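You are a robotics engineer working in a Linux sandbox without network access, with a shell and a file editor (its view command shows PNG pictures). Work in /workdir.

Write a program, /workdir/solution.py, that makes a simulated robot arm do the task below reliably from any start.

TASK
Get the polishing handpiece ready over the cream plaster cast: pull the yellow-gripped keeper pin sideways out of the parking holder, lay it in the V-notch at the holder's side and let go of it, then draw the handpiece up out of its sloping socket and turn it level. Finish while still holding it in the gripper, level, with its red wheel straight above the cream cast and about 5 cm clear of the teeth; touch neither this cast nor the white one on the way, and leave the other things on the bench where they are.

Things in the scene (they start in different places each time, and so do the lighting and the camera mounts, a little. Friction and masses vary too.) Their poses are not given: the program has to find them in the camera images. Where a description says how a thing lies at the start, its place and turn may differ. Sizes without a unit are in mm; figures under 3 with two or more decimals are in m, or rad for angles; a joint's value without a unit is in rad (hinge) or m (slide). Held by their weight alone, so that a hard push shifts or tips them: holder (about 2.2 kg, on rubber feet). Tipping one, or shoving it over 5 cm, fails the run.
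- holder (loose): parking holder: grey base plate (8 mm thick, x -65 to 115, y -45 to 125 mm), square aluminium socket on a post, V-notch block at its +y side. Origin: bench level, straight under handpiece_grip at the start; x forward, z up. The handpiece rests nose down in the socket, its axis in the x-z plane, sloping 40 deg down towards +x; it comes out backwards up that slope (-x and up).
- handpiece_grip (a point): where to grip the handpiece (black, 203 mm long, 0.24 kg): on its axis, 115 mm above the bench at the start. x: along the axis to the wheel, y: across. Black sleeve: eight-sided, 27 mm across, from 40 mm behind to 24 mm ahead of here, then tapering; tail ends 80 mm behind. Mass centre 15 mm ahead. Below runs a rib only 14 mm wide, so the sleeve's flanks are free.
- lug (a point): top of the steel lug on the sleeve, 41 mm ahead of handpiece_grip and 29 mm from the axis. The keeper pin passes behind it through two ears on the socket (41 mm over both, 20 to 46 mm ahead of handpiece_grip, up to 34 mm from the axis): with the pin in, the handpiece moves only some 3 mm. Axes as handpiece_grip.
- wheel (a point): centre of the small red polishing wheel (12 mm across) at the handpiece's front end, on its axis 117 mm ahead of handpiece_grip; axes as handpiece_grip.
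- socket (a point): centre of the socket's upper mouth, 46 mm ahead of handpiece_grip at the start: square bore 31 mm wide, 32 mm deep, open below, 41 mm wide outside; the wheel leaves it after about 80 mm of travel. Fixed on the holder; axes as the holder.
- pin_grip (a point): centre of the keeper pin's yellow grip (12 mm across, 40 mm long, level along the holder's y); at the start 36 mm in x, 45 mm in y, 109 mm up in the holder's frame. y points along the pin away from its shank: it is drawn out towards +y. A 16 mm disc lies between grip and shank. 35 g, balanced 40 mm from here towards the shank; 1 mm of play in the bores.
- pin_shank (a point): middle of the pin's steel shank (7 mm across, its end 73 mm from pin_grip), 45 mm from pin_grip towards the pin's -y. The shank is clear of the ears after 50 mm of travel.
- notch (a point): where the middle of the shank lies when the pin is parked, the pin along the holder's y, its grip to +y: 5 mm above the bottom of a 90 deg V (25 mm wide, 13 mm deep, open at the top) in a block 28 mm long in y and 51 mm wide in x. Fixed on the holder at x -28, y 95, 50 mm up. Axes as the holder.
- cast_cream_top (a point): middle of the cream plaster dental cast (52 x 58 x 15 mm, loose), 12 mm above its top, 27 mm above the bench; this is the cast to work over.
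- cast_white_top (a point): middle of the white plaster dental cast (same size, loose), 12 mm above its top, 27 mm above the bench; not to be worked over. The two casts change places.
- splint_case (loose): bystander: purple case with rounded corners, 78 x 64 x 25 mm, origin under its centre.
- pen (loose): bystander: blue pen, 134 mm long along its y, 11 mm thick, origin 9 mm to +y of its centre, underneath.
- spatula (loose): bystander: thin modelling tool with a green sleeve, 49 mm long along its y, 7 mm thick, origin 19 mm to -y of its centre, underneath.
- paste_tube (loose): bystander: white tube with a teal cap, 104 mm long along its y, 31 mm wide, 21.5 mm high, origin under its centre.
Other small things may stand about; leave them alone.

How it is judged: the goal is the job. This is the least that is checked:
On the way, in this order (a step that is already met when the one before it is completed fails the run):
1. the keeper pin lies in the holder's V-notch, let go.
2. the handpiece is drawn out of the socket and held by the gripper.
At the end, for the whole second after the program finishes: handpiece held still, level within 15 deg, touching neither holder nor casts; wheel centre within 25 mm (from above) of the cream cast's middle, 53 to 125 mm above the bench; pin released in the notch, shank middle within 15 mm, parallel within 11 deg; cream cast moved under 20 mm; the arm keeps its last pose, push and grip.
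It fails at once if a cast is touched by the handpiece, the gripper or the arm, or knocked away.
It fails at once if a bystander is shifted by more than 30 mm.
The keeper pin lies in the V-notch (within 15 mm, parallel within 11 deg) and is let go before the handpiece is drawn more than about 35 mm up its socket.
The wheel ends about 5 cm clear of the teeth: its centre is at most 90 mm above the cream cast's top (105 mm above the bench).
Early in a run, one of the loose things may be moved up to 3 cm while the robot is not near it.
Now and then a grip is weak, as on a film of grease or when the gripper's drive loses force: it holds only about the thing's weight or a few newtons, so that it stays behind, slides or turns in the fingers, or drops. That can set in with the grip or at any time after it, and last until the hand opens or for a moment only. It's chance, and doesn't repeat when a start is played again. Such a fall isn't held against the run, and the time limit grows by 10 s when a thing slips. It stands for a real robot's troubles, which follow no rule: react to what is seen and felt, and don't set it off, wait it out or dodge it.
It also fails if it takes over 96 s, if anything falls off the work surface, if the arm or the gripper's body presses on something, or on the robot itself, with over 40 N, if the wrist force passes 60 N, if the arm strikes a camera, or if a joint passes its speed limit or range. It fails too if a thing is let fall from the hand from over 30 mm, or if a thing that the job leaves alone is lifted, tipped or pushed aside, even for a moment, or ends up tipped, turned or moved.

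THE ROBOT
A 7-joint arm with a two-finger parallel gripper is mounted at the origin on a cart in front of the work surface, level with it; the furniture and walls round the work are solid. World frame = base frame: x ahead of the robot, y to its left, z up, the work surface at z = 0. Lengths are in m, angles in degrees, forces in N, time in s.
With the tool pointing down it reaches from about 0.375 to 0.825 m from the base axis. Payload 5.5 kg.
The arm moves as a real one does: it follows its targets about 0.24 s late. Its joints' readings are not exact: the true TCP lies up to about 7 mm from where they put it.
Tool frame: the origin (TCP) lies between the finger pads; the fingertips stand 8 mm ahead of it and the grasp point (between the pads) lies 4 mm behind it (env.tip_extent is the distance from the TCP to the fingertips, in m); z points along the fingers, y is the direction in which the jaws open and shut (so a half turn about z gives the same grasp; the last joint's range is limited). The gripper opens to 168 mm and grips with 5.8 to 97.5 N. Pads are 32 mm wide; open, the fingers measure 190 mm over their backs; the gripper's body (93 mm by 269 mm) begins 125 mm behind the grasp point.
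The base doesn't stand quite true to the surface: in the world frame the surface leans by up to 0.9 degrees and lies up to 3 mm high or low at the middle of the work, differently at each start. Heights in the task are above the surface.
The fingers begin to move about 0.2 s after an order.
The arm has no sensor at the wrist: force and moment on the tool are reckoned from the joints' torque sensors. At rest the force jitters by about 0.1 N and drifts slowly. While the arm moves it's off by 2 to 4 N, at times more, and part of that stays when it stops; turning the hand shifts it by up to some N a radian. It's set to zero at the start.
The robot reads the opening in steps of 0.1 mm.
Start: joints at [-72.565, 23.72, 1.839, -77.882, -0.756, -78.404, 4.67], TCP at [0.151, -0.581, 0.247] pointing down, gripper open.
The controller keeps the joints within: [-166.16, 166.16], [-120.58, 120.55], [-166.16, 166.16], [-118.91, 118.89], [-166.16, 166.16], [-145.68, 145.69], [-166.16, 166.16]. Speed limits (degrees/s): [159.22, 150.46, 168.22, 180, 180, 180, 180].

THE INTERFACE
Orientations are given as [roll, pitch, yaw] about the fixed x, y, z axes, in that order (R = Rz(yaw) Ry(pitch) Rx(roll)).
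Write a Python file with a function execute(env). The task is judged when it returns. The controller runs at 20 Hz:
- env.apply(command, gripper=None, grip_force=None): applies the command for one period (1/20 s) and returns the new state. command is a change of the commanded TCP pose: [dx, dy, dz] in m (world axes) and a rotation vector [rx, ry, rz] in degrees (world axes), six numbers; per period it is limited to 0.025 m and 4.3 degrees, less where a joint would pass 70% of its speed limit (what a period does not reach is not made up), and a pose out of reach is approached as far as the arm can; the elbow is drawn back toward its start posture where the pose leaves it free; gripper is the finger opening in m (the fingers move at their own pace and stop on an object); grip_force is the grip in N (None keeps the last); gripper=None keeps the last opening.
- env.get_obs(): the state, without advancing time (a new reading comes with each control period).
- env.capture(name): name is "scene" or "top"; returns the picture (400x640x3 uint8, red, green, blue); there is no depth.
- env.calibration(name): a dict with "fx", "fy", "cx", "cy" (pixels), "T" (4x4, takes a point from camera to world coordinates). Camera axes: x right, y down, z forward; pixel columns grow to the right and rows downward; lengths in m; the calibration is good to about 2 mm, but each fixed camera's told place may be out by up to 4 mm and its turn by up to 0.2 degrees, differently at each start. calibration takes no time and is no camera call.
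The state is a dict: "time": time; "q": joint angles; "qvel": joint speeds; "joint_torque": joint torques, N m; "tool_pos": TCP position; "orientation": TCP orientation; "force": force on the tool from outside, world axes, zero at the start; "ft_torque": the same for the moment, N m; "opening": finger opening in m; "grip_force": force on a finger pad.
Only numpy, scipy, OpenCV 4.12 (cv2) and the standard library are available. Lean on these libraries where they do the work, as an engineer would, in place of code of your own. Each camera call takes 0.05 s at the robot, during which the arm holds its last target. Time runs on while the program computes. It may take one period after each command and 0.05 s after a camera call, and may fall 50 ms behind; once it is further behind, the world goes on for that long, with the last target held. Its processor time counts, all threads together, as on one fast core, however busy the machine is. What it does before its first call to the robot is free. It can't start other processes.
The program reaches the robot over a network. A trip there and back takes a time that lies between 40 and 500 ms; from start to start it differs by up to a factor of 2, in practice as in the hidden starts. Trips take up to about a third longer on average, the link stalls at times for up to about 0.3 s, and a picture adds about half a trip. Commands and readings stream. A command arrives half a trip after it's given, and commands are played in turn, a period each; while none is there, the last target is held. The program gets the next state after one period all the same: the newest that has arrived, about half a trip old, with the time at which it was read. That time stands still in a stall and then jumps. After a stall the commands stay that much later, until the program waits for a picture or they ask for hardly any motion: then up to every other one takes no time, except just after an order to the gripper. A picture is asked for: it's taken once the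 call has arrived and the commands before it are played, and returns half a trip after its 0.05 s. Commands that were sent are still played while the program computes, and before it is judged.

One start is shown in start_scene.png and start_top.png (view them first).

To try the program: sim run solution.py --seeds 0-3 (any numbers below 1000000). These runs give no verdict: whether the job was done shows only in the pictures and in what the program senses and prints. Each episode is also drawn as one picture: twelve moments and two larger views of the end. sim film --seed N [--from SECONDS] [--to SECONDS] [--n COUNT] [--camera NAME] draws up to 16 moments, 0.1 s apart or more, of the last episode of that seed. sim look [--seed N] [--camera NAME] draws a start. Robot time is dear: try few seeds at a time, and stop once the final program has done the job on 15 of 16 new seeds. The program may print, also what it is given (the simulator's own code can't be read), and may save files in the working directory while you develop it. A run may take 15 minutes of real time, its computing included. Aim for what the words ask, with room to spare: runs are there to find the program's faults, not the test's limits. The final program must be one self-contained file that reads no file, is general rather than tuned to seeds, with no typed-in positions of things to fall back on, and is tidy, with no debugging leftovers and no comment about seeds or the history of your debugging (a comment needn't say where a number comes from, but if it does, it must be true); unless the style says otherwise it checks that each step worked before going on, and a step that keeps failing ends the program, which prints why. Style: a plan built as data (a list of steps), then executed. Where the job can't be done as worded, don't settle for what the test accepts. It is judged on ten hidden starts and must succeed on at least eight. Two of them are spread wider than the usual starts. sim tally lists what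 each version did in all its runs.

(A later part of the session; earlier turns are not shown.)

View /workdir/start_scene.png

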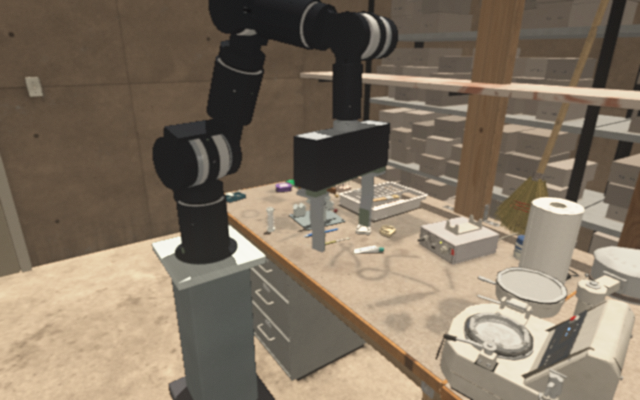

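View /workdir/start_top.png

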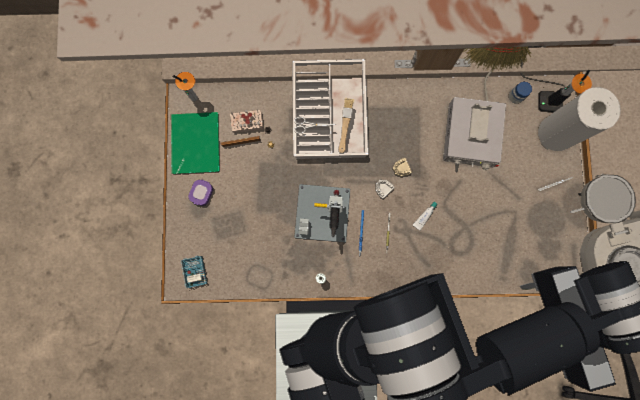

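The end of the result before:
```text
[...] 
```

```bash
cd /workdir; python3 - <<'E'
s=open('proto.py').read()
def cut(a,b): return s[s.index(a):s.index(b)]
head='''"""Park the keeper pin, draw the polishing handpiece and hold it level over the cream cast.

The job is the list PLAN at the end of the file. Every step checks its result; one that fails is
undone and the plan resumes at an earlier step, so that a thing that slipped is found and taken again.

Positions are in metres and in the frame of the arm's own readings: each camera is shifted until it
sees the gripper's body where the joints put it, which cancels most of the error of both.
Angles are in degrees.
"""
from collections import Counter, namedtuple

import cv2
import numpy as np
from scipy import ndimage, optimize
from scipy.spatial.transform import Rotation

PERIOD = 0.05
UP = np.array([0.0, 0.0, 1.0])
ATTEMPTS = 4

# The holder, in its own frame.
PLATE = np.array([[-0.065, -0.045], [0.115, -0.045], [0.115, 0.125], [-0.065, 0.125]])
PLATE_TOP = 0.008
TALL_PARTS = np.array([[-0.060, -0.025], [0.080, 0.165]])
SEAT = np.array([0.0, 0.0, 0.115])
SOCKET_AXIS = np.array([np.cos(np.radians(40)), 0.0, -np.sin(np.radians(40))])
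WHEEL_SEATED = np.array([0.0935, 0.0, 0.0424])  # where the cameras see the wheel, measured
PIN_HOME = np.array([0.036, 0.045, 0.109])
PIN_PARKED = np.array([-0.028, 0.140, 0.050])
DRAW = 0.115

# The things, and how they are gripped.
PIN_THICKNESS, PIN_FORCE = 0.012, 20.0
SLEEVE_THICKNESS, SLEEVE_FORCE = 0.027, 60.0
GENTLE_FORCE = 6.0
WHEEL_AHEAD = 0.117
CAST_HEIGHT = 0.015
WHEEL_HEIGHT = CAST_HEIGHT + 0.050 + 0.008

# The robot: the gripper's black body in the tool frame, and the room that the wrist has.
BODY_HALF = np.array([0.0305, 0.1335])
BODY_LID_HALF = np.array([0.0286, 0.1320])
BODY_BOTTOM, BODY_TOP = -0.1506, -0.2532
TIP = 0.008
SHOULDER = np.array([0.0, 0.0, 0.335])
WRIST_TO_TCP = 0.4364
WRIST_NEAREST = 0.46
WRIST_MAX_X = 0.665  # short of the shelf over the bench
TRAVEL_HEIGHT = 0.22

# A rod-like thing: its gripping point, its direction, and where it rests.
Rod = namedtuple("Rod", "point axis place")


class Trouble(Exception):
    """A step did not work."""


def unit(v):
    return v / np.linalg.norm(v, axis=-1, keepdims=True)


def turn(yaw):
    return Rotation.from_euler("z", yaw, degrees=True)


def attitude(yaw, lean):
    """Tool pointing down with its x along `yaw`; a positive lean tips its x downward."""
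    return Rotation.from_euler("ZYX", [yaw, lean, 180.0], degrees=True)


def direction(yaw, dip=0.0):
    yaw, dip = np.broadcast_arrays(np.radians(yaw), np.radians(dip))
    return np.stack([np.cos(yaw) * np.cos(dip), np.sin(yaw) * np.cos(dip), -np.sin(dip)], -1)


def azimuth(v):
    return np.degrees(np.arctan2(v[1], v[0]))


def dip_of(axis):
    return -np.degrees(np.arcsin(axis[2]))


def nearest_turn(yaw, wanted, period):
    """`yaw` plus the whole number of periods that brings it closest to `wanted`."""
    return yaw + period * np.round((wanted - yaw) / period)


class Holder:
    def __init__(self, x, y, z, yaw):
        self.origin, self.yaw = np.array([x, y, z]), yaw
        self.axes = turn(yaw).as_matrix()

    def world(self, p):
        return np.asarray(p) @ self.axes.T + self.origin

    def local(self, p):
        return (np.asarray(p) - self.origin) @ self.axes

    def gap(self, p, low=PLATE[0], high=PLATE[2]):
        """Distance, seen from above, to a rectangle in the holder's frame (by default its plate)."""
        xy = self.local(p)[..., :2]
        return np.linalg.norm(xy - np.clip(xy, low, high), axis=-1)

    def floor(self, p):
        """Height of the plate or the bench under a point."""
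        return self.origin[2] + (PLATE_TOP if self.gap(p) < 0.015 else 0.0)


'''
view=cut('# ---------------------------------------------------------------- seeing','def yellow_patches')
view=view.replace("self.axes, self.eye = pose[:3, :3], pose[:3, 3] + shift","self.axes, self.told_eye, self.shift = pose[:3, :3], pose[:3, 3], shift")
view=view.replace('''np.log(red / np.maximum(green, blue))''','''np.log(red / np.maximum(green, blue)) - 2 * np.clip(np.log(green / blue) - 0.2, 0, None)''')
view=view.replace('''    def project(self, points):''','''    @property
    def eye(self):
        return self.told_eye + self.shift

    def project(self, points):''')
view=view.replace('''def blobs(''','''def disc(size):
    return cv2.getStructuringElement(cv2.MORPH_ELLIPSE, (size, size))


def blobs(''')
rest='''def yellow_patches(top):
    return blobs(top.yellowness > 0.75, 15, 130)


def patch_heading(top, patch, z):
    points = top.at_height(patch, z)
    return azimuth(np.linalg.svd(points - points.mean(0), full_matrices=False)[2][0])


def find_holder(top, bench, last=None):
    """Fit the plate's outline, starting from the pin in its ears or from the last known pose."""
    def contrast(pose, rim):
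        inside, outside = top.read(top.blueness, Holder(*pose[:2], bench, pose[2]).world(rim))
        return np.clip(inside - outside, -0.5, 0.5).mean()

    guesses = [] if last is None else [np.array([*last.origin[:2], last.yaw])]
    for patch in yellow_patches(top):
        pin = top.at_height(patch.mean(0), bench + PIN_HOME[2])
        for yaw in patch_heading(top, patch, pin[2]) % 180 - 90 + np.arange(-12, 13, 3):
            guesses.append(np.array([*(pin - turn(yaw).apply(PIN_HOME))[:2], yaw]))
    if guesses:
        wide, fine = plate_rim([0.003, 0.008]), plate_rim([0.001, 0.002, 0.003])
        pose = max(guesses, key=lambda guess: contrast(guess, wide))
        pose, _ = climb(lambda p: contrast(p, wide), pose, [0.004, 0.004, 2.0])
        pose, quality = climb(lambda p: contrast(p, fine), pose, [0.002, 0.002, 1.0])
        if quality > 0.09:
            return Holder(*pose[:2], bench, pose[2])
    raise Trouble("the holder is not in sight")


def wheel_pixel(view, near, radius=5):
    """Pixel of the red wheel within `radius` pixels of the point `near`, or None."""
    pixels = grid(*[np.arange(-radius, radius + 1)] * 2) + np.round(view.project(near))
    red = sample(view.redness, pixels)
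    if red.max() < 0.35:
        return None
    close = np.linalg.norm(pixels - pixels[np.argmax(red)], axis=1) < 6
    return np.average(pixels, 0, close * np.clip(red - 0.6 * red.max(), 0, None))


def crossing(views, pixels):
    """The point on the top camera's ray that lies nearest the scene camera's ray."""
    top, scene = views
    rays = np.c_[top.ray(pixels[0]), -scene.ray(pixels[1])]
    return top.eye + rays[:, 0] * np.linalg.lstsq(rays, scene.eye - top.eye, rcond=None)[0][0]


def locate_wheel(views, near, radius=5):
    """The red wheel's centre if both cameras see it close to `near`, or None."""
    pixels = [wheel_pixel(view, near, radius) for view in views]
    return None if any(pixel is None for pixel in pixels) else crossing(views, pixels)


def find_pin(views, holder):
    """The pin's grip and the direction away from its shank."""
    top, scene = views
    patches = [p for p in yellow_patches(top) if holder.gap(top.at_height(p.mean(0), holder.origin[2])) < 0.3]
    patch = max(patches, key=lambda p: np.sum(sample(top.yellowness, p) - 0.75), default=None)
    if patch is None or np.sum(sample(top.yellowness, patch) - 0.75) < 8:
        raise Trouble("the pin is not in sight")
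    pixel = patch.mean(0)
    along_ray = top.at_height(pixel, holder.origin[2] + np.arange(0.0, 0.125, 0.001)[:, None])
    yellow = np.clip(scene.read(scene.yellowness, along_ray) - 0.35, 0, None)
    seen = yellow.max() > 0.2
    point = np.average(along_ray, 0, np.clip(yellow - 0.6 * yellow.max(), 0, None)) if seen else along_ray[0]
    heading = nearest_turn(patch_heading(top, patch, point[2]), holder.yaw + 90, 180)

    for place, spot, slack in (("ears", PIN_HOME, [-0.008, 0.055]), ("notch", PIN_PARKED, [-0.011, 0.010])):
        there = top.at_height(pixel, holder.origin[2] + spot[2])
        off = holder.local(there) - spot
        if (abs(off[0]) < 0.007 and slack[0] < off[1] < slack[1] and abs(heading - holder.yaw - 90) < 10
                and (not seen or abs(point[2] - there[2]) < 0.015)):
            if seen and off[1] > 0.010:
                there = point
            return Rod(there, holder.axes[:, 1], place)

    if point[2] < holder.floor(point) + 0.010:
        point = top.at_height(pixel, holder.floor(point) + 0.010)

    def shank_contrast(yaw):
        line = point - np.arange(0.028, 0.07, 0.003)[:, None] * direction(yaw)
        middle, left, right = (np.array([top.read(top.image[..., k].astype(np.float32), line + side * direction(yaw + 90))
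                                         for k in range(3)]) for side in (0.0, 0.007, -0.007))
        return np.median(np.sum((middle - left) * (middle - right), 0))

    heading = max(heading + grid([0, 180], np.arange(-6, 7, 2)).sum(1), key=shank_contrast)
    return Rod(point, direction(heading), "loose")


def handpiece_likeness(views, wheels, axes, reach=(-0.05, 0.07)):
    """For each guess of wheel centre and axis: how black the sleeve and how red the wheel look."""
    stations = np.linspace(*reach, 10)[:, None] - WHEEL_AHEAD
    black, red = 0.0, 0.0
    for view in views:
        line = wheels[..., None, :] + stations * axes[..., None, :]
        flank = 0.020 * unit(np.cross(axes, wheels - view.eye))[..., None, :]
        middle = view.read(view.grey, line)
        beside = np.minimum(view.read(view.grey, line + flank), view.read(view.grey, line - flank))
        black += (np.clip((beside - middle) / (beside + middle), 0, 0.4) * (middle < 80)).mean(-1)
        red += np.clip(view.read(view.redness, wheels) - 0.2, 0, 0.6)
    return black, red


def find_handpiece(views, holder):
    """The handpiece's gripping point and axis, in its socket or lying where it fell."""
    top = views[0]
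    axis = holder.axes @ SOCKET_AXIS
    if wheel_pixel(top, holder.world(WHEEL_SEATED), 1) is not None:
        if handpiece_likeness(views, holder.world(SEAT) + WHEEL_AHEAD * axis, axis, (-0.05, 0.01))[0] > 0.3:
            return Rod(holder.world(SEAT), axis, "socket")

    grips = holder.world(SEAT) - np.arange(0.0, 0.08, 0.003)[:, None] * axis
    black = handpiece_likeness(views, grips + WHEEL_AHEAD * axis, np.tile(axis, (len(grips), 1)), (-0.055, 0.0))[0]
    if black.max() > 0.45:
        return Rod(grips[np.argmax(black)], axis, "socket")

    def score(pixel, guesses, seen_by):
        wheels = top.at_height(pixel, holder.origin[2] + guesses[..., :1])
        black, red = handpiece_likeness(seen_by, wheels, direction(guesses[..., 1], guesses[..., 2]))
        return black + 0.3 * red

    flat = grid([0.014], np.arange(0, 360, 4), [0.0])
    reds = [p.mean(0) for p in blobs(top.redness > 0.5, 4, 50)]
    reds = [p for p in reds if holder.gap(top.at_height(p, holder.origin[2])) < 0.6]
    if reds:
        pixel = max(reds, key=lambda p: score(p, flat, [top]).max())
        yaw = flat[np.argmax(score(pixel, flat, [top])), 1]
        guesses = grid(np.arange(0.008, 0.14, 0.006), yaw + np.arange(-9, 10, 3), np.arange(-40, 61, 5))
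        best, quality = climb(lambda g: score(pixel, g, views), guesses[np.argmax(score(pixel, guesses, views))],
                              [0.003, 2.0, 3.0])
        if quality > 0.4:
            axis = direction(*best[1:])
            return Rod(top.at_height(pixel, holder.origin[2] + best[0]) - WHEEL_AHEAD * axis, axis, "loose")
    raise Trouble("the handpiece is not in sight")


def find_held_wheel(views, position, rotation, hold):
    """The wheel's centre in the tool frame, for a handpiece that may have slid or turned."""
    ahead = unit(hold.axis * [1, 0, 0])
    guesses = grid(np.arange(0.08, 0.165, 0.004), np.radians(np.arange(-40, 130, 2)), [-0.004, 0.0, 0.004])
    axes = np.cos(guesses[:, 1:2]) * ahead + np.sin(guesses[:, 1:2]) * UP
    wheels = hold.point * [0, 0, 1] + guesses[:, :1] * axes + guesses[:, 2:] * [0, 1, 0]
    wheels = rotation.apply(wheels) + position
    black, red = handpiece_likeness(views, wheels, rotation.apply(axes), (0.02, 0.07))
    best = np.argmax(0.5 * black + red)
    if red[best] < 0.15:
        raise Trouble("the wheel is not in sight")
    wheel = locate_wheel(views, wheels[best], 2)
    return rotation.inv().apply((wheels[best] if wheel is None else wheel) - position)


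class BenchMap:
    """The top picture, straightened into a map of the bench."""
    CELL = 0.003

    def __init__(self, top, holder):
        xs, ys = np.arange(0.2, 0.82, self.CELL), np.arange(-0.65, 0.5, self.CELL)
        self.points = grid(xs, ys, [holder.origin[2] + CAST_HEIGHT]).reshape(len(xs), len(ys), 3)
        self.colour = cv2.remap(top.image, top.project(self.points).astype(np.float32), None, cv2.INTER_LINEAR)
        self.on_holder = holder.gap(self.points) == 0
        green = self.colour[..., 1].copy()
        ground = np.minimum(cv2.medianBlur(green, 45), 1.05 * np.median(green)) + 1.0
        self.bright = green > 1.15 * ground
        self.solid = self.bright | (cv2.morphologyEx(green, cv2.MORPH_BLACKHAT, disc(5)) > 0.2 * ground)

    def casts(self):
        """Middles of the cream and the white cast: the two bright, cast-sized islands."""
        radius = np.hypot(*np.mgrid[-17:18, -17:18]) * self.CELL

        def share(mask, inner, outer):
            ring = ((radius >= inner) & (radius < outer)).astype(np.float32)
            return cv2.filter2D(mask.astype(np.float32), -1, ring / ring.sum())

        purple = self.colour[..., 2] > 1.25 * self.colour[..., 1] + 10
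        likeness = ((share(self.bright, 0, 0.015) + share(self.solid, 0.015, 0.027)) / 2
                    - share(self.solid, 0.038, 0.05) - share(purple, 0, 0.035))
        likeness[self.on_holder | (np.linalg.norm(self.points, axis=-1) < 0.33)] = 0
        found = []
        while likeness.max() > 0.55:
            peak = np.unravel_index(np.argmax(likeness), likeness.shape)
            distance = np.linalg.norm(self.points - self.points[peak], axis=-1)
            red, green, blue = np.median(self.colour[distance < 0.015], 0) + 4.0
            middle = self.points[self.solid & (distance < 0.034)].mean(0)
            found.append((likeness[peak], np.log(np.sqrt(red * green) / blue), middle))
            likeness[distance < 0.045] = 0
        pairs = [(a, b) for a in found for b in found if a[1] - b[1] > 0.13 and min(a[0], b[0]) > 0.6]
        if not pairs:
            raise Trouble("the two casts can't be told apart")
        cream, white = max(pairs, key=lambda pair: pair[0][0] + pair[1][0])
        return cream[2], white[2]

    def free_strip(self, hand):
        """Place and heading for laying the handpiece down, as clear of other things as can be."""
        tint = np.log(self.colour[..., :2] + 4.0) - np.log(self.colour[..., 1:] + 4.0)
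        strange = np.linalg.norm(tint - np.median(tint, (0, 1)), axis=-1) > 0.15
        taken = cv2.medianBlur((strange | self.solid | self.on_holder).astype(np.uint8), 3)
        room = cv2.distanceTransform(1 - taken, cv2.DIST_L2, 3) * self.CELL
        radius, bearing, heading = grid([0.43, 0.47, 0.51], np.arange(-50, 30, 2), np.arange(-90, 91, 15)).T
        middles = radius[:, None] * direction(bearing)
        line = middles[:, None] + np.linspace(-0.08, 0.13, 15)[:, None] * direction(bearing + heading)[:, None]
        clear = sample(room, ((line - self.points[0, 0]) / self.CELL)[..., 1::-1]).min(1)
        best = np.argmax(np.minimum(clear, 0.07) - 0.02 * np.linalg.norm(middles - hand, axis=1) - 1e-4 * np.abs(heading))
        if clear[best] < 0.035:
            raise Trouble("there is no room to lay the handpiece down")
        return middles[best], bearing[best] + heading[best]


# ---------------------------------------------------------------- moving

class Arm:
    """Streams smooth moves and keeps track of the commanded pose (position, yaw, lean)."""

    def __init__(self, env):
        self.env = env
        self.state = env.get_obs()
        self.position, self.rotation = self.reading()
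        self.yaw, self.lean = self.state["orientation"][2], 0.0

    def reading(self):
        return (np.array(self.state["tool_pos"]),
                Rotation.from_euler("xyz", self.state["orientation"], degrees=True))

    def tick(self, command=(0.0,) * 6, **gripper):
        self.state = self.env.apply(np.array(command), **gripper)

    def step_to(self, position):
        rotation = attitude(self.yaw, self.lean)
        self.tick(np.r_[position - self.position, (rotation * self.rotation.inv()).as_rotvec(degrees=True)])
        self.position, self.rotation = position, rotation

    def move(self, position, yaw=None, lean=None, speed=0.25, swing=False, max_force=None):
        """Move in a straight line or, with `swing`, on an arc round the base."""
        def coordinates(p):
            return [np.hypot(p[0], p[1]), azimuth(p), p[2]] if swing else p

        yaw, lean = self.yaw if yaw is None else yaw, self.lean if lean is None else lean
        start = np.r_[coordinates(self.position), self.yaw, self.lean]
        end = np.r_[coordinates(position), yaw, lean]
        seconds = max(np.linalg.norm(position - self.position) / speed, abs(yaw - self.yaw) / 52.0,
                      abs(lean - self.lean) / 30.0, 0.4)
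        force = self.state["force"]
        for phase in np.linspace(0, np.pi, int(seconds / PERIOD) + 2)[1:]:
            a, b, z, self.yaw, self.lean = start + (end - start) * (1 - np.cos(phase)) / 2
            self.step_to(a * direction(b) + z * UP if swing else np.array([a, b, z]))
            if max_force and np.linalg.norm(self.state["force"] - force) > max_force:
                self.move(self.reading()[0])
                raise Trouble("something is in the way")

    def until_steady(self, key, tolerance, arrived):
        """Wait until a reading has stopped changing, where it should be or, after a while, anywhere."""
        start, track = self.state["time"], []
        while self.state["time"] - start < 3.0:
            self.tick()
            now, value = self.state["time"], self.state[key]
            track.append((now, value))
            earlier = [v for t, v in track if t <= now - 0.14]
            if earlier and np.linalg.norm(value - earlier[-1]) < tolerance and (arrived(value) or now - start > 1.4):
                return

    def settle(self):
        self.until_steady("tool_pos", 0.0004, lambda p: np.linalg.norm(p - self.position) < 0.0012)

    def arrive(self, position, yaw=None, lean=None, **how):
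        """Move through free space and make up whatever the controller left out."""
        self.move(position, yaw, lean, **how)
        for _ in range(3):
            self.settle()
            here, rotation = self.reading()
            if np.linalg.norm(here - position) < 0.0015 and (rotation * self.rotation.inv()).magnitude() < 0.008:
                return
            self.position, self.rotation = here, rotation
            self.move(position, speed=0.1)
        raise Trouble("the arm does not reach its target")

    def rise(self, height):
        if self.position[2] < height:
            self.move(np.r_[self.position[:2], height], speed=0.2)

    def feel(self):
        forces = []
        for _ in range(3):
            self.tick()
            forces.append(self.state["force"])
        return np.mean(forces, 0)

    def fingers(self, opening, force):
        """Drive the fingers gently toward `opening` and wait until they stop."""
        start = self.state["opening"]
        for width in np.linspace(start, opening, int(abs(opening - start) / 0.003) + 2)[1:]:
            self.tick(gripper=width, grip_force=force)
        self.until_steady("opening", 0.0003, lambda width: abs(width - start) > 0.002)

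    def grasp(self, thickness, force):
        """Close lightly, give way sideways until the thing is centred, then grip firmly."""
        free = self.feel()
        self.fingers(0.0, GENTLE_FORCE)
        across = self.rotation.apply([0.0, 1.0, 0.0])
        for _ in range(3):
            push, slack = (self.feel() - free) @ across, self.state["opening"] - thickness
            if abs(push) < 4.0:
                break
            self.move(self.position + across * np.sign(push) * (0.0015 + np.clip(slack / 2, 0, 0.005)))
            self.settle()
        self.tick(grip_force=force)
        self.until_steady("grip_force", 3.0, lambda felt: felt > force / 2 or not self.holds(thickness))
        if not self.holds(thickness):
            raise Trouble(f"the fingers closed to {self.state['opening'] * 1000:.1f} mm")

    def holds(self, thickness):
        return abs(self.state["opening"] - thickness) < 0.003


# ---------------------------------------------------------------- the job

class Job:
    """What is known of the scene, and the steps that work on it."""

    def __init__(self, env):
        self.env, self.arm = env, Arm(env)
        self.shifts = {"top": np.zeros(3), "scene": np.zeros(3)}
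        self.bench = 0.0
        self.aligned = False
        self.overview = self.holder = self.pin = self.handpiece = self.casts = None
        self.hold = None  # the thing in the hand, in the tool frame

    def view(self, name):
        return View(self.env.capture(name), self.env.calibration(name), self.shifts[name])

    def look(self):
        views = self.view("top"), self.view("scene")
        self.arm.tick()
        return views

    def interpret(self):
        self.holder = find_holder(self.overview[0], self.bench, self.holder)
        self.pin = find_pin(self.overview, self.holder)

    def align(self):
        """With the hand near the holder, bring both cameras and the bench's height into the arm's frame."""
        views = self.look()
        for view in views:
            view.shift += camera_shift(view, *self.arm.reading())
        self.holder = find_holder(self.overview[0], self.bench, self.holder)
        seated = self.holder.world(WHEEL_SEATED)
        wheel = locate_wheel(self.overview, seated)
        if wheel is None:
            raise Trouble("the handpiece's wheel is not in its place")
        pixels = [wheel_pixel(view, wheel, 12) for view in views]
        moved = [np.linalg.norm(pixel - wheel_pixel(old, seated))
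                 for pixel, old in zip(pixels, self.overview) if pixel is not None]
        if not moved or min(moved) > 0.8:
            raise Trouble("the holder has been moved")
        self.bench += wheel[2] - seated[2]
        self.aligned = True
        self.interpret()

    def take(self, rod, thickness, force, yaw, lean, depth, back=0.0):
        """From above a thing, come down with the TCP `depth` past its axis, and grip it."""
        pointing = attitude(yaw, lean).apply(UP)
        goal = rod.point + back * rod.axis + depth * pointing
        self.arm.move(goal - 0.025 * pointing, speed=0.15)
        self.arm.move(goal, speed=0.04)
        self.arm.settle()
        self.arm.grasp(thickness, force)
        position, rotation = self.arm.position, self.arm.rotation.inv()
        self.hold = Rod(rotation.apply(rod.point - position) * [1, 0, 1], rotation.apply(rod.axis), rod.place)

    def hover(self, point, yaw, lean, opening):
        self.arm.tick(gripper=opening, grip_force=PIN_FORCE)
        self.arm.arrive(np.r_[point[:2], max(point[2] + 0.09, self.bench + 0.19)], yaw, lean, swing=True)

    def depth_over_floor(self, rod, lean=0.0):
        """How far past the thing's axis the TCP may go with the fingertips clear of what it lies on."""
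        room = rod.point[2] - self.holder.floor(rod.point) - 0.004 - 0.016 * abs(np.sin(np.radians(lean)))
        return min(room - TIP, 0.008)

    def level_pose(self):
        """Tool pose that has the handpiece level with its wheel over the cream cast."""
        cast, axis = self.casts[0], self.hold.axis
        lean = np.degrees(np.arctan(-axis[2] / axis[0]))
        target = np.r_[cast[:2], self.bench + WHEEL_HEIGHT]
        line_of_sight = azimuth(cast - self.overview[1].eye)
        options = []
        for yaw in azimuth(cast) + np.arange(-125, 126, 5):
            rotation = attitude(yaw, lean)
            position = target - rotation.apply(self.hold.point + WHEEL_AHEAD * axis)
            heading = azimuth(rotation.apply(axis))
            swing = abs(nearest_turn(heading - azimuth(cast), 0, 360))
            wrist = position - WRIST_TO_TCP * rotation.apply(UP)
            body = target - np.linspace(0.02, 0.2, 10)[:, None] * direction(heading)
            room = self.holder.gap(body, *TALL_PARTS).min()
            if np.linalg.norm(wrist - SHOULDER) > WRIST_NEAREST and wrist[0] < WRIST_MAX_X and room > 0.035:
                wheel_hidden = abs(heading - line_of_sight) < 22
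                cost = swing + 60 * wheel_hidden + 1000 * max(0.1 - room, 0) + 0.5 * abs(heading - 20)
                options.append((cost, position, yaw))
        if not options or abs(lean) > 42:
            raise Trouble("the handpiece can't be levelled as it is held")
        return (*min(options, key=lambda option: option[0])[1:], lean)

    def check_hold(self):
        """Look at the wheel and bring the hold up to date. Returns how far the wheel had strayed."""
        self.expect_handpiece()
        wheel = find_held_wheel(self.look(), *self.arm.reading(), self.hold)
        self.expect_handpiece()
        strayed = np.linalg.norm(wheel - self.hold.point - WHEEL_AHEAD * self.hold.axis)
        axis = self.hold.axis if strayed < 0.010 else unit(wheel * [1, 0, 1] - self.hold.point * [0, 0, 1])
        self.hold = self.hold._replace(point=wheel - WHEEL_AHEAD * axis, axis=axis)
        return strayed

    def expect_handpiece(self):
        if not self.arm.holds(SLEEVE_THICKNESS):
            raise Trouble("the handpiece has slipped")

    def pin_is_loose(self):
        return self.pin.place != "notch"

    # Steps.

    def glance(self):
        self.holder = find_holder(self.view("top"), self.bench)

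    def survey(self):
        """Stand beside the holder, out of both cameras' way, and look."""
        bearing = azimuth(self.holder.origin) + 32
        yaw = np.clip(self.arm.yaw, bearing + 20, bearing + 100)
        self.arm.tick(gripper=0.04, grip_force=PIN_FORCE)
        self.arm.rise(0.15)
        self.arm.move(0.53 * direction(bearing) + TRAVEL_HEIGHT * UP, yaw, 0.0, speed=0.3, swing=True)
        self.arm.settle()
        self.overview = self.look()
        self.interpret()

    def grip_pin(self):
        yaw = nearest_turn(azimuth(self.pin.axis), azimuth(self.pin.point) + 40, 180)
        self.hover(self.pin.point, yaw, 0.0, 0.04 if self.pin.place == "ears" else 0.03)
        if not self.aligned:
            self.align()
        self.take(self.pin, PIN_THICKNESS, PIN_FORCE, yaw, 0.0, self.depth_over_floor(self.pin), back=0.004)

    def pull_pin(self):
        arm, holder = self.arm, self.holder
        if self.pin.place == "ears":
            travel = PIN_PARKED[1] - holder.local(self.pin.point)[1]
            arm.move(arm.position + travel * holder.axes[:, 1], speed=0.05, max_force=15.0)
        else:
            arm.move(np.r_[arm.position[:2], self.bench + 0.15], speed=0.1)
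        arm.settle()
        if not arm.holds(PIN_THICKNESS):
            raise Trouble("the pin has stayed behind")

    def lay_pin(self):
        arm = self.arm
        yaw = self.holder.yaw + 90 - (0 if self.hold.axis[0] > 0 else 180)
        goal = self.holder.world(PIN_PARKED + [0, -0.002, 0.003]) - attitude(yaw, 0.0).apply(self.hold.point)
        if self.pin.place != "ears":
            arm.arrive(np.r_[goal[:2], arm.position[2]], yaw, speed=0.12)
        arm.move(goal + 0.02 * UP, speed=0.1)
        arm.move(goal, speed=0.03)
        arm.settle()
        self.let_go()

    def check_pin(self):
        self.survey()
        if self.pin_is_loose():
            raise Trouble("the pin does not lie in the notch")

    def grip_handpiece(self):
        rod = find_handpiece(self.overview, self.holder)
        if self.casts is None or rod.place == "socket":
            self.casts = BenchMap(self.overview[0], self.holder).casts()
        if min(np.linalg.norm(cast - rod.point) for cast in self.casts) < 0.06:
            raise Trouble("the handpiece lies too close to a cast")
        self.handpiece = rod
        yaw = nearest_turn(azimuth(rod.axis), azimuth(rod.point), 180)
        forward = np.sign(direction(yaw) @ rod.axis)
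        most = np.degrees(np.arcsin(np.clip((WRIST_MAX_X - rod.point[0]) / WRIST_TO_TCP, 0, 1)))
        dip = dip_of(rod.axis)
        lean = forward * np.clip(dip, -20, min(25, most)) if abs(dip) > 12 else 0.0
        self.hover(rod.point - 0.05 * attitude(yaw, lean).apply(UP), yaw, lean, 0.055)
        self.take(rod, SLEEVE_THICKNESS, SLEEVE_FORCE, yaw, lean, self.depth_over_floor(rod, lean))

    def draw_handpiece(self):
        arm, rod = self.arm, self.handpiece
        if rod.place == "socket":
            travel = DRAW - np.linalg.norm(rod.point - self.holder.world(SEAT))
            arm.move(arm.position - travel * rod.axis, speed=0.055, max_force=20.0)
        else:
            arm.move(arm.position + 0.05 * UP, speed=0.06)
        arm.settle()
        self.expect_handpiece()

    def carry_handpiece(self):
        arm = self.arm
        position, yaw, lean = self.level_pose()
        arm.rise(self.bench + (0.26 if self.holder.gap(arm.position) < 0.1 else 0.2))
        arm.arrive(np.r_[position[:2], self.bench + 0.2], yaw, lean, speed=0.2, swing=True)
        if self.check_hold() > 0.012:
            position, yaw, lean = self.level_pose()
            arm.arrive(np.r_[position[:2], self.bench + 0.2], yaw, lean, speed=0.1, swing=True)
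            if self.check_hold() > 0.010:
                raise Trouble("the handpiece keeps turning in the fingers")

    def lower_handpiece(self):
        arm = self.arm
        target = np.r_[self.casts[0][:2], self.bench + WHEEL_HEIGHT]
        arm.arrive(target - arm.rotation.apply(self.hold.point + WHEEL_AHEAD * self.hold.axis), speed=0.1)
        if self.check_hold() > 0.009:
            raise Trouble("the handpiece has moved in the fingers")

    # Ways of backing out of a step.

    def let_go(self):
        if self.arm.state["opening"] > 0.003:
            self.arm.fingers(self.arm.state["opening"] + 0.022, PIN_FORCE)
        else:
            self.arm.fingers(0.02, PIN_FORCE)
        self.arm.move(self.arm.position - 0.04 * self.arm.rotation.apply(UP), speed=0.12)
        self.hold = None

    def push_handpiece_back(self):
        """Return a handpiece that is still partly in the fingers to where it was taken from."""
        arm, rod = self.arm, self.handpiece
        if arm.state["opening"] > 0.003:
            arm.fingers(0.0, GENTLE_FORCE)
            start = rod.point - arm.rotation.apply(self.hold.point)
            arm.move(start + 0.3 * (arm.position - start), speed=0.04)
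            arm.settle()
        self.let_go()

    def set_handpiece_down(self):
        """Stand the handpiece on its wheel and swing the hand down round it, until it lies on the bench."""
        arm = self.arm
        if arm.state["opening"] < 0.003:
            return
        spot, heading = BenchMap(self.overview[0], self.holder).free_strip(arm.position)
        length = np.linalg.norm((self.hold.point + WHEEL_AHEAD * self.hold.axis)[::2])
        wheel = spot + (self.bench + 0.008) * UP + length * direction(heading)
        yaw = nearest_turn(heading + (0 if self.hold.axis[0] > 0 else 180), azimuth(spot), 360)
        arm.rise(self.bench + 0.2)
        arm.arrive(wheel + (length + 0.03) * UP, yaw, 0.0, speed=0.2, swing=True)
        arm.tick(grip_force=GENTLE_FORCE)
        arm.move(wheel - length * direction(heading, 80), speed=0.06)
        for dip in np.linspace(80, np.degrees(np.arcsin(0.008 / length)), 50):
            arm.step_to(wheel - length * direction(heading, dip))
        arm.settle()
        self.let_go()


Step = namedtuple("Step", "name action needed undo resume_at", defaults=(None, None, "survey"))

PLAN = [
    Step("glance", Job.glance, resume_at="glance"),
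    Step("survey", Job.survey),
    Step("grip the pin", Job.grip_pin, needed=Job.pin_is_loose, undo=Job.let_go),
    Step("pull the pin out", Job.pull_pin, needed=Job.pin_is_loose, undo=Job.let_go),
    Step("lay the pin in the notch", Job.lay_pin, needed=Job.pin_is_loose),
    Step("check the pin", Job.check_pin, needed=Job.pin_is_loose, resume_at="grip the pin"),
    Step("grip the handpiece", Job.grip_handpiece, undo=Job.let_go),
    Step("draw the handpiece", Job.draw_handpiece, undo=Job.push_handpiece_back),
    Step("carry it level to the cast", Job.carry_handpiece, undo=Job.set_handpiece_down),
    Step("lower it over the cast", Job.lower_handpiece, resume_at="carry it level to the cast"),
]


def execute(env):
    job = Job(env)
    names = [step.name for step in PLAN]
    failures = Counter()
    index = 0
    while index < len(PLAN):
        step = PLAN[index]
        try:
            if step.needed is None or step.needed(job):
                step.action(job)
                print(f"{job.arm.state['time']:5.1f} s  {step.name}: done")
            index += 1
        except Trouble as trouble:
            print(f"{job.arm.state['time']:5.1f} s  {step.name}: {trouble}")
            failures[step.name] += 1
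            if failures[step.name] >= ATTEMPTS:
                print(f"giving up: '{step.name}' failed {ATTEMPTS} times")
                return
            try:
                if step.undo:
                    step.undo(job)
            except Trouble as worse:
                print(f"giving up: can't back out of '{step.name}': {worse}")
                return
            index = names.index(step.resume_at)
'''
open('solution.py','w').write(head+view+rest)
E
cat > t.py <<'E'
import pickle,glob,time
from solution import *
np.set_printoptions(precision=3,suppress=True)
for f in sorted(glob.glob('data/g_*')):
    d,o=pickle.load(open(f,'rb')); V=[View(*d[n],np.zeros(3)) for n in ('top','scene')]; h=find_holder(V[0],0); t=time.process_time()
    m=BenchMap(V[0],h); c=m.casts(); t1=time.process_time(); p=find_pin(V,h)
    a=h.axes@SOCKET_AXIS
    print(c[0],c[1],p.place,h.local(p.point),[round(float(np.sum(sample(V[0].yellowness,q)-.75)),1) for q in yellow_patches(V[0])],m.free_strip(np.array([.5,-.2,.2])),[np.round(handpiece_likeness([v],h.world(SEAT)+WHEEL_AHEAD*a,a,(-.05,.01)),2) for v in V],round(t1-t,2))
E
python3 t.py
cat >> rec.py <<'E'
np.set_printoptions(precision=1,suppress=True)
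def _wrap(name,f):
    def g(*a,**k):
        r=globals_[name](*a,**k); print('     ',name,f(r,*a)); return r
    globals_[name]=globals()[name]; globals()[name]=g
globals_={}
_wrap('find_pin',lambda r,v,h:(r.place,h.local(r.point)*1e3,round(azimuth(r.axis)-h.yaw),h.origin*1e3,round(h.yaw,1)))
_wrap('find_handpiece',lambda r,v,h:(r.place,h.local(r.point)*1e3,round(azimuth(r.axis)-h.yaw),round(dip_of(r.axis))))
_wrap('find_held_wheel',lambda r,v,p,ro,h:(r*1e3,(r-h.point-WHEEL_AHEAD*h.axis)*1e3,round(azimuth(ro.apply(h.axis)))))
_wrap('camera_shift',lambda r,*a:r*1e3)
E
cat solution.py rec.py > dev.py; sim run dev.py --seeds 2-5
```

```text
seed 2: stopped at 25.98 s: the program stopped with an error, or used up its computing time (25.98 s)
  peaks (forces smoothed over 0.04 s; joint_speed as a share of its limit): {'wrist_N': 10.75, 'joint_speed': 0.29}
  printed:
    Traceback (most recent call last):
      File "/workdir/dev.py", line 845, in execute
        try: _execute(r)
             ~~~~~~~~^^^
      File "/workdir/dev.py", line 815, in execute
        step.action(job)
        ~~~~~~~~~~~^^^^^
      File "/workdir/dev.py", line 709, in grip_handpiece
        rod = find_handpiece(self.overview, self.holder)
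      File "/workdir/dev.py", line 852, in g
        r=globals_[name](*a,**k); print('     ',name,f(r,*a)); return r
      File "/workdir/dev.py", line 350, in find_handpiece
        if handpiece_likeness(views, holder.world(SEAT) + WHEEL_AHEAD * axis, axis, (-0.05, 0.01))[0] > 0.3:
           ~~~~~~~~~~~~~~~~~~^^^^^^^^^^^^^^^^^^^^^^^^^^^^^^^^^^^^^^^^^^^^^^^^^^^^^^^^^^^^^^^^^^^^^
      File "/workdir/dev.py", line 341, in handpiece_likeness
        red += np.clip(view.read(view.redness, wheels) - 0.2, 0, 0.6)
                       ~~~~~~~~~^^^^^^^^^^^^^^^^^^^^^^
      File "/workdir/dev.py", line 145, in read
        return sample(layer, self.project(points))
      File "/workdir/dev.py", line 149, in sample
        return ndimage.map_coordinates(layer, [pixels[..., 1], pixels[..., 0]], order=1, mode="nearest")
               ~~~~~~~~~~~~~~~~~~~~~~~^^^^^^^^^^^^^^^^^^^^^^^^^^^^^^^^^^^^^^^^^^^^^^^^^^^^^^^^^^^^^^^^^^
    RuntimeError: input and output rank must be > 0
      0.0 s  glance: done
          find_pin ('ears', array([ 36.6,  46.1, 109. ]), 90, array([504.3, 131.2,   0. ]), np.float64(-14.2))
      6.1 s  survey: done
          camera_shift [-0.6  5.   0.7]
          camera_shift [-0.6  0.6  2.4]
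          find_pin ('ears', array([ 36.6,  46. , 109. ]), 90, array([503.5, 136.1,   1.8]), np.float64(-14.2))
     15.6 s  grip the pin: done
     18.2 s  pull the pin out: done
     22.1 s  lay the pin in the notch: done
          find_pin ('notch', array([-27.9, 138.8,  50. ]), 90, array([503.5, 136.2,   1.8]), np.float64(-14.3))
     25.8 s  check the pin: done
    key 4333
seed 3: stopped at 24.29 s: the program stopped with an error, or used up its computing time (24.29 s)
  peaks (forces smoothed over 0.04 s; joint_speed as a share of its limit): {'wrist_N': 9.9, 'joint_speed': 0.43}
  printed:
    Traceback (most recent call last):
      File "/workdir/dev.py", line 845, in execute
        try: _execute(r)
             ~~~~~~~~^^^
      File "/workdir/dev.py", line 815, in execute
        step.action(job)
        ~~~~~~~~~~~^^^^^
      File "/workdir/dev.py", line 709, in grip_handpiece
        rod = find_handpiece(self.overview, self.holder)
      File "/workdir/dev.py", line 852, in g
        r=globals_[name](*a,**k); print('     ',name,f(r,*a)); return r
      File "/workdir/dev.py", line 350, in find_handpiece
        if handpiece_likeness(views, holder.world(SEAT) + WHEEL_AHEAD * axis, axis, (-0.05, 0.01))[0] > 0.3:
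           ~~~~~~~~~~~~~~~~~~^^^^^^^^^^^^^^^^^^^^^^^^^^^^^^^^^^^^^^^^^^^^^^^^^^^^^^^^^^^^^^^^^^^^^
      File "/workdir/dev.py", line 341, in handpiece_likeness
        red += np.clip(view.read(view.redness, wheels) - 0.2, 0, 0.6)
                       ~~~~~~~~~^^^^^^^^^^^^^^^^^^^^^^
      File "/workdir/dev.py", line 145, in read
        return sample(layer, self.project(points))
      File "/workdir/dev.py", line 149, in sample
        return ndimage.map_coordinates(layer, [pixels[..., 1], pixels[..., 0]], order=1, mode="nearest")
               ~~~~~~~~~~~~~~~~~~~~~~~^^^^^^^^^^^^^^^^^^^^^^^^^^^^^^^^^^^^^^^^^^^^^^^^^^^^^^^^^^^^^^^^^^
    RuntimeError: input and output rank must be > 0
      0.0 s  glance: done
          find_pin ('ears', array([ 35.3,  45.4, 109. ]), 90, array([508.9, 130.8,   0. ]), np.float64(3.0))
      5.9 s  survey: done
          camera_shift [2.5 9.6 2.2]
          camera_shift [-2.4  2.5  7.5]
          find_pin ('ears', array([ 35.3,  45.3, 109. ]), 90, array([511.5, 140.5,   1.2]), np.float64(3.0))
     14.5 s  grip the pin: done
     17.3 s  pull the pin out: done
     20.9 s  lay the pin in the notch: done
          find_pin ('notch', array([-28.1, 139.4,  50. ]), 90, array([511.5, 140.6,   1.2]), np.float64(3.0))
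     24.2 s  check the pin: done
    key 9794
seed 4: stopped at 24.42 s: the program stopped with an error, or used up its computing time (24.42 s)
  peaks (forces smoothed over 0.04 s; joint_speed as a share of its limit): {'wrist_N': 10.47, 'joint_speed': 0.34}
  printed:
    Traceback (most recent call last):
      File "/workdir/dev.py", line 845, in execute
        try: _execute(r)
             ~~~~~~~~^^^
      File "/workdir/dev.py", line 815, in execute
        step.action(job)
        ~~~~~~~~~~~^^^^^
      File "/workdir/dev.py", line 709, in grip_handpiece
        rod = find_handpiece(self.overview, self.holder)
      File "/workdir/dev.py", line 852, in g
        r=globals_[name](*a,**k); print('     ',name,f(r,*a)); return r
      File "/workdir/dev.py", line 350, in find_handpiece
        if handpiece_likeness(views, holder.world(SEAT) + WHEEL_AHEAD * axis, axis, (-0.05, 0.01))[0] > 0.3:
           ~~~~~~~~~~~~~~~~~~^^^^^^^^^^^^^^^^^^^^^^^^^^^^^^^^^^^^^^^^^^^^^^^^^^^^^^^^^^^^^^^^^^^^^
      File "/workdir/dev.py", line 341, in handpiece_likeness
        red += np.clip(view.read(view.redness, wheels) - 0.2, 0, 0.6)
                       ~~~~~~~~~^^^^^^^^^^^^^^^^^^^^^^
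      File "/workdir/dev.py", line 145, in read
        return sample(layer, self.project(points))
      File "/workdir/dev.py", line 149, in sample
        return ndimage.map_coordinates(layer, [pixels[..., 1], pixels[..., 0]], order=1, mode="nearest")
               ~~~~~~~~~~~~~~~~~~~~~~~^^^^^^^^^^^^^^^^^^^^^^^^^^^^^^^^^^^^^^^^^^^^^^^^^^^^^^^^^^^^^^^^^^
    RuntimeError: input and output rank must be > 0
      0.0 s  glance: done
          find_pin ('ears', array([ 38.2,  46.2, 109. ]), 90, array([511.2,  58.7,   0. ]), np.float64(-14.6))
      6.0 s  survey: done
          camera_shift [8.4 5.7 2.2]
          camera_shift [ 1.3 -0.1  5.2]
          find_pin ('ears', array([ 38.2,  46.1, 109. ]), 90, array([519.6,  64.5,   2. ]), np.float64(-14.7))
     14.7 s  grip the pin: done
     17.3 s  pull the pin out: done
     20.9 s  lay the pin in the notch: done
          find_pin ('notch', array([-27.1, 138.3,  50. ]), 90, array([520. ,  64.4,   2. ]), np.float64(-14.6))
     24.3 s  check the pin: done
    key 0161
seed 5: stopped at 23.87 s: the program stopped with an error, or used up its computing time (23.87 s)
  peaks (forces smoothed over 0.04 s; joint_speed as a share of its limit): {'wrist_N': 9.64, 'joint_speed': 0.4}
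  printed:
    Traceback (most recent call last):
      File "/workdir/dev.py", line 845, in execute
        try: _execute(r)
             ~~~~~~~~^^^
      File "/workdir/dev.py", line 815, in execute
        step.action(job)
        ~~~~~~~~~~~^^^^^
      File "/workdir/dev.py", line 709, in grip_handpiece
        rod = find_handpiece(self.overview, self.holder)
      File "/workdir/dev.py", line 852, in g
        r=globals_[name](*a,**k); print('     ',name,f(r,*a)); return r
      File "/workdir/dev.py", line 350, in find_handpiece
        if handpiece_likeness(views, holder.world(SEAT) + WHEEL_AHEAD * axis, axis, (-0.05, 0.01))[0] > 0.3:
           ~~~~~~~~~~~~~~~~~~^^^^^^^^^^^^^^^^^^^^^^^^^^^^^^^^^^^^^^^^^^^^^^^^^^^^^^^^^^^^^^^^^^^^^
      File "/workdir/dev.py", line 341, in handpiece_likeness
        red += np.clip(view.read(view.redness, wheels) - 0.2, 0, 0.6)
                       ~~~~~~~~~^^^^^^^^^^^^^^^^^^^^^^
      File "/workdir/dev.py", line 145, in read
        return sample(layer, self.project(points))
      File "/workdir/dev.py", line 149, in sample
        return ndimage.map_coordinates(layer, [pixels[..., 1], pixels[..., 0]], order=1, mode="nearest")
               ~~~~~~~~~~~~~~~~~~~~~~~^^^^^^^^^^^^^^^^^^^^^^^^^^^^^^^^^^^^^^^^^^^^^^^^^^^^^^^^^^^^^^^^^^
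    RuntimeError: input and output rank must be > 0
      0.0 s  glance: done
          find_pin ('ears', array([ 36.7,  44.7, 109. ]), 90, array([451.7,  83.4,   0. ]), np.float64(-7.5))
      5.8 s  survey: done
          camera_shift [4.3 6.5 1.6]
          camera_shift [-2.   2.1  7. ]
          find_pin ('ears', array([ 36.6,  44.7, 109. ]), 90, array([456. ,  89.9,   1.3]), np.float64(-7.5))
     14.1 s  grip the pin: done
     16.9 s  pull the pin out: done
     20.5 s  lay the pin in the notch: done
          find_pin ('notch', array([-27.5, 138.1,  50. ]), 90, array([456. ,  90. ,   1.3]), np.float64(-7.5))
     23.8 s  check the pin: done
    key 0180
seed 2 drawn, picture: /workdir/pics/film_25_2.png
seed 3 drawn, picture: /workdir/pics/film_25_3.png
seed 4 drawn, picture: /workdir/pics/film_25_4.png
seed 5 drawn, picture: /workdir/pics/film_25_5.png
4 run
Traceback (most recent call last):
  File "/workdir/t.py", line 8, in <module>
    print(c[0],c[1],p.place,h.local(p.point),[round(float(np.sum(sample(V[0].yellowness,q)-.75)),1) for q in yellow_patches(V[0])],m.free_strip(np.array([.5,-.2,.2])),[np.round(handpiece_likeness([v],h.world(SEAT)+WHEEL_AHEAD*a,a,(-.05,.01)),2) for v in V],round(t1-t,2))
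                                                                                                                                                                                 ~~~~~~~~~~~~~~~~~~^^^^^^^^^^^^^^^^^^^^^^^^^^^^^^^^^^^^^^^^^^^^^^
  File "/workdir/solution.py", line 341, in handpiece_likeness
    red += np.clip(view.read(view.redness, wheels) - 0.2, 0, 0.6)
                   ~~~~~~~~~^^^^^^^^^^^^^^^^^^^^^^
  File "/workdir/solution.py", line 145, in read
    return sample(layer, self.project(points))
  File "/workdir/solution.py", line 149, in sample
    return ndimage.map_coordinates(layer, [pixels[..., 1], pixels[..., 0]], order=1, mode="nearest")
           ~~~~~~~~~~~~~~~~~~~~~~~^^^^^^^^^^^^^^^^^^^^^^^^^^^^^^^^^^^^^^^^^^^^^^^^^^^^^^^^^^^^^^^^^^
RuntimeError: input and output rank must be > 0
```

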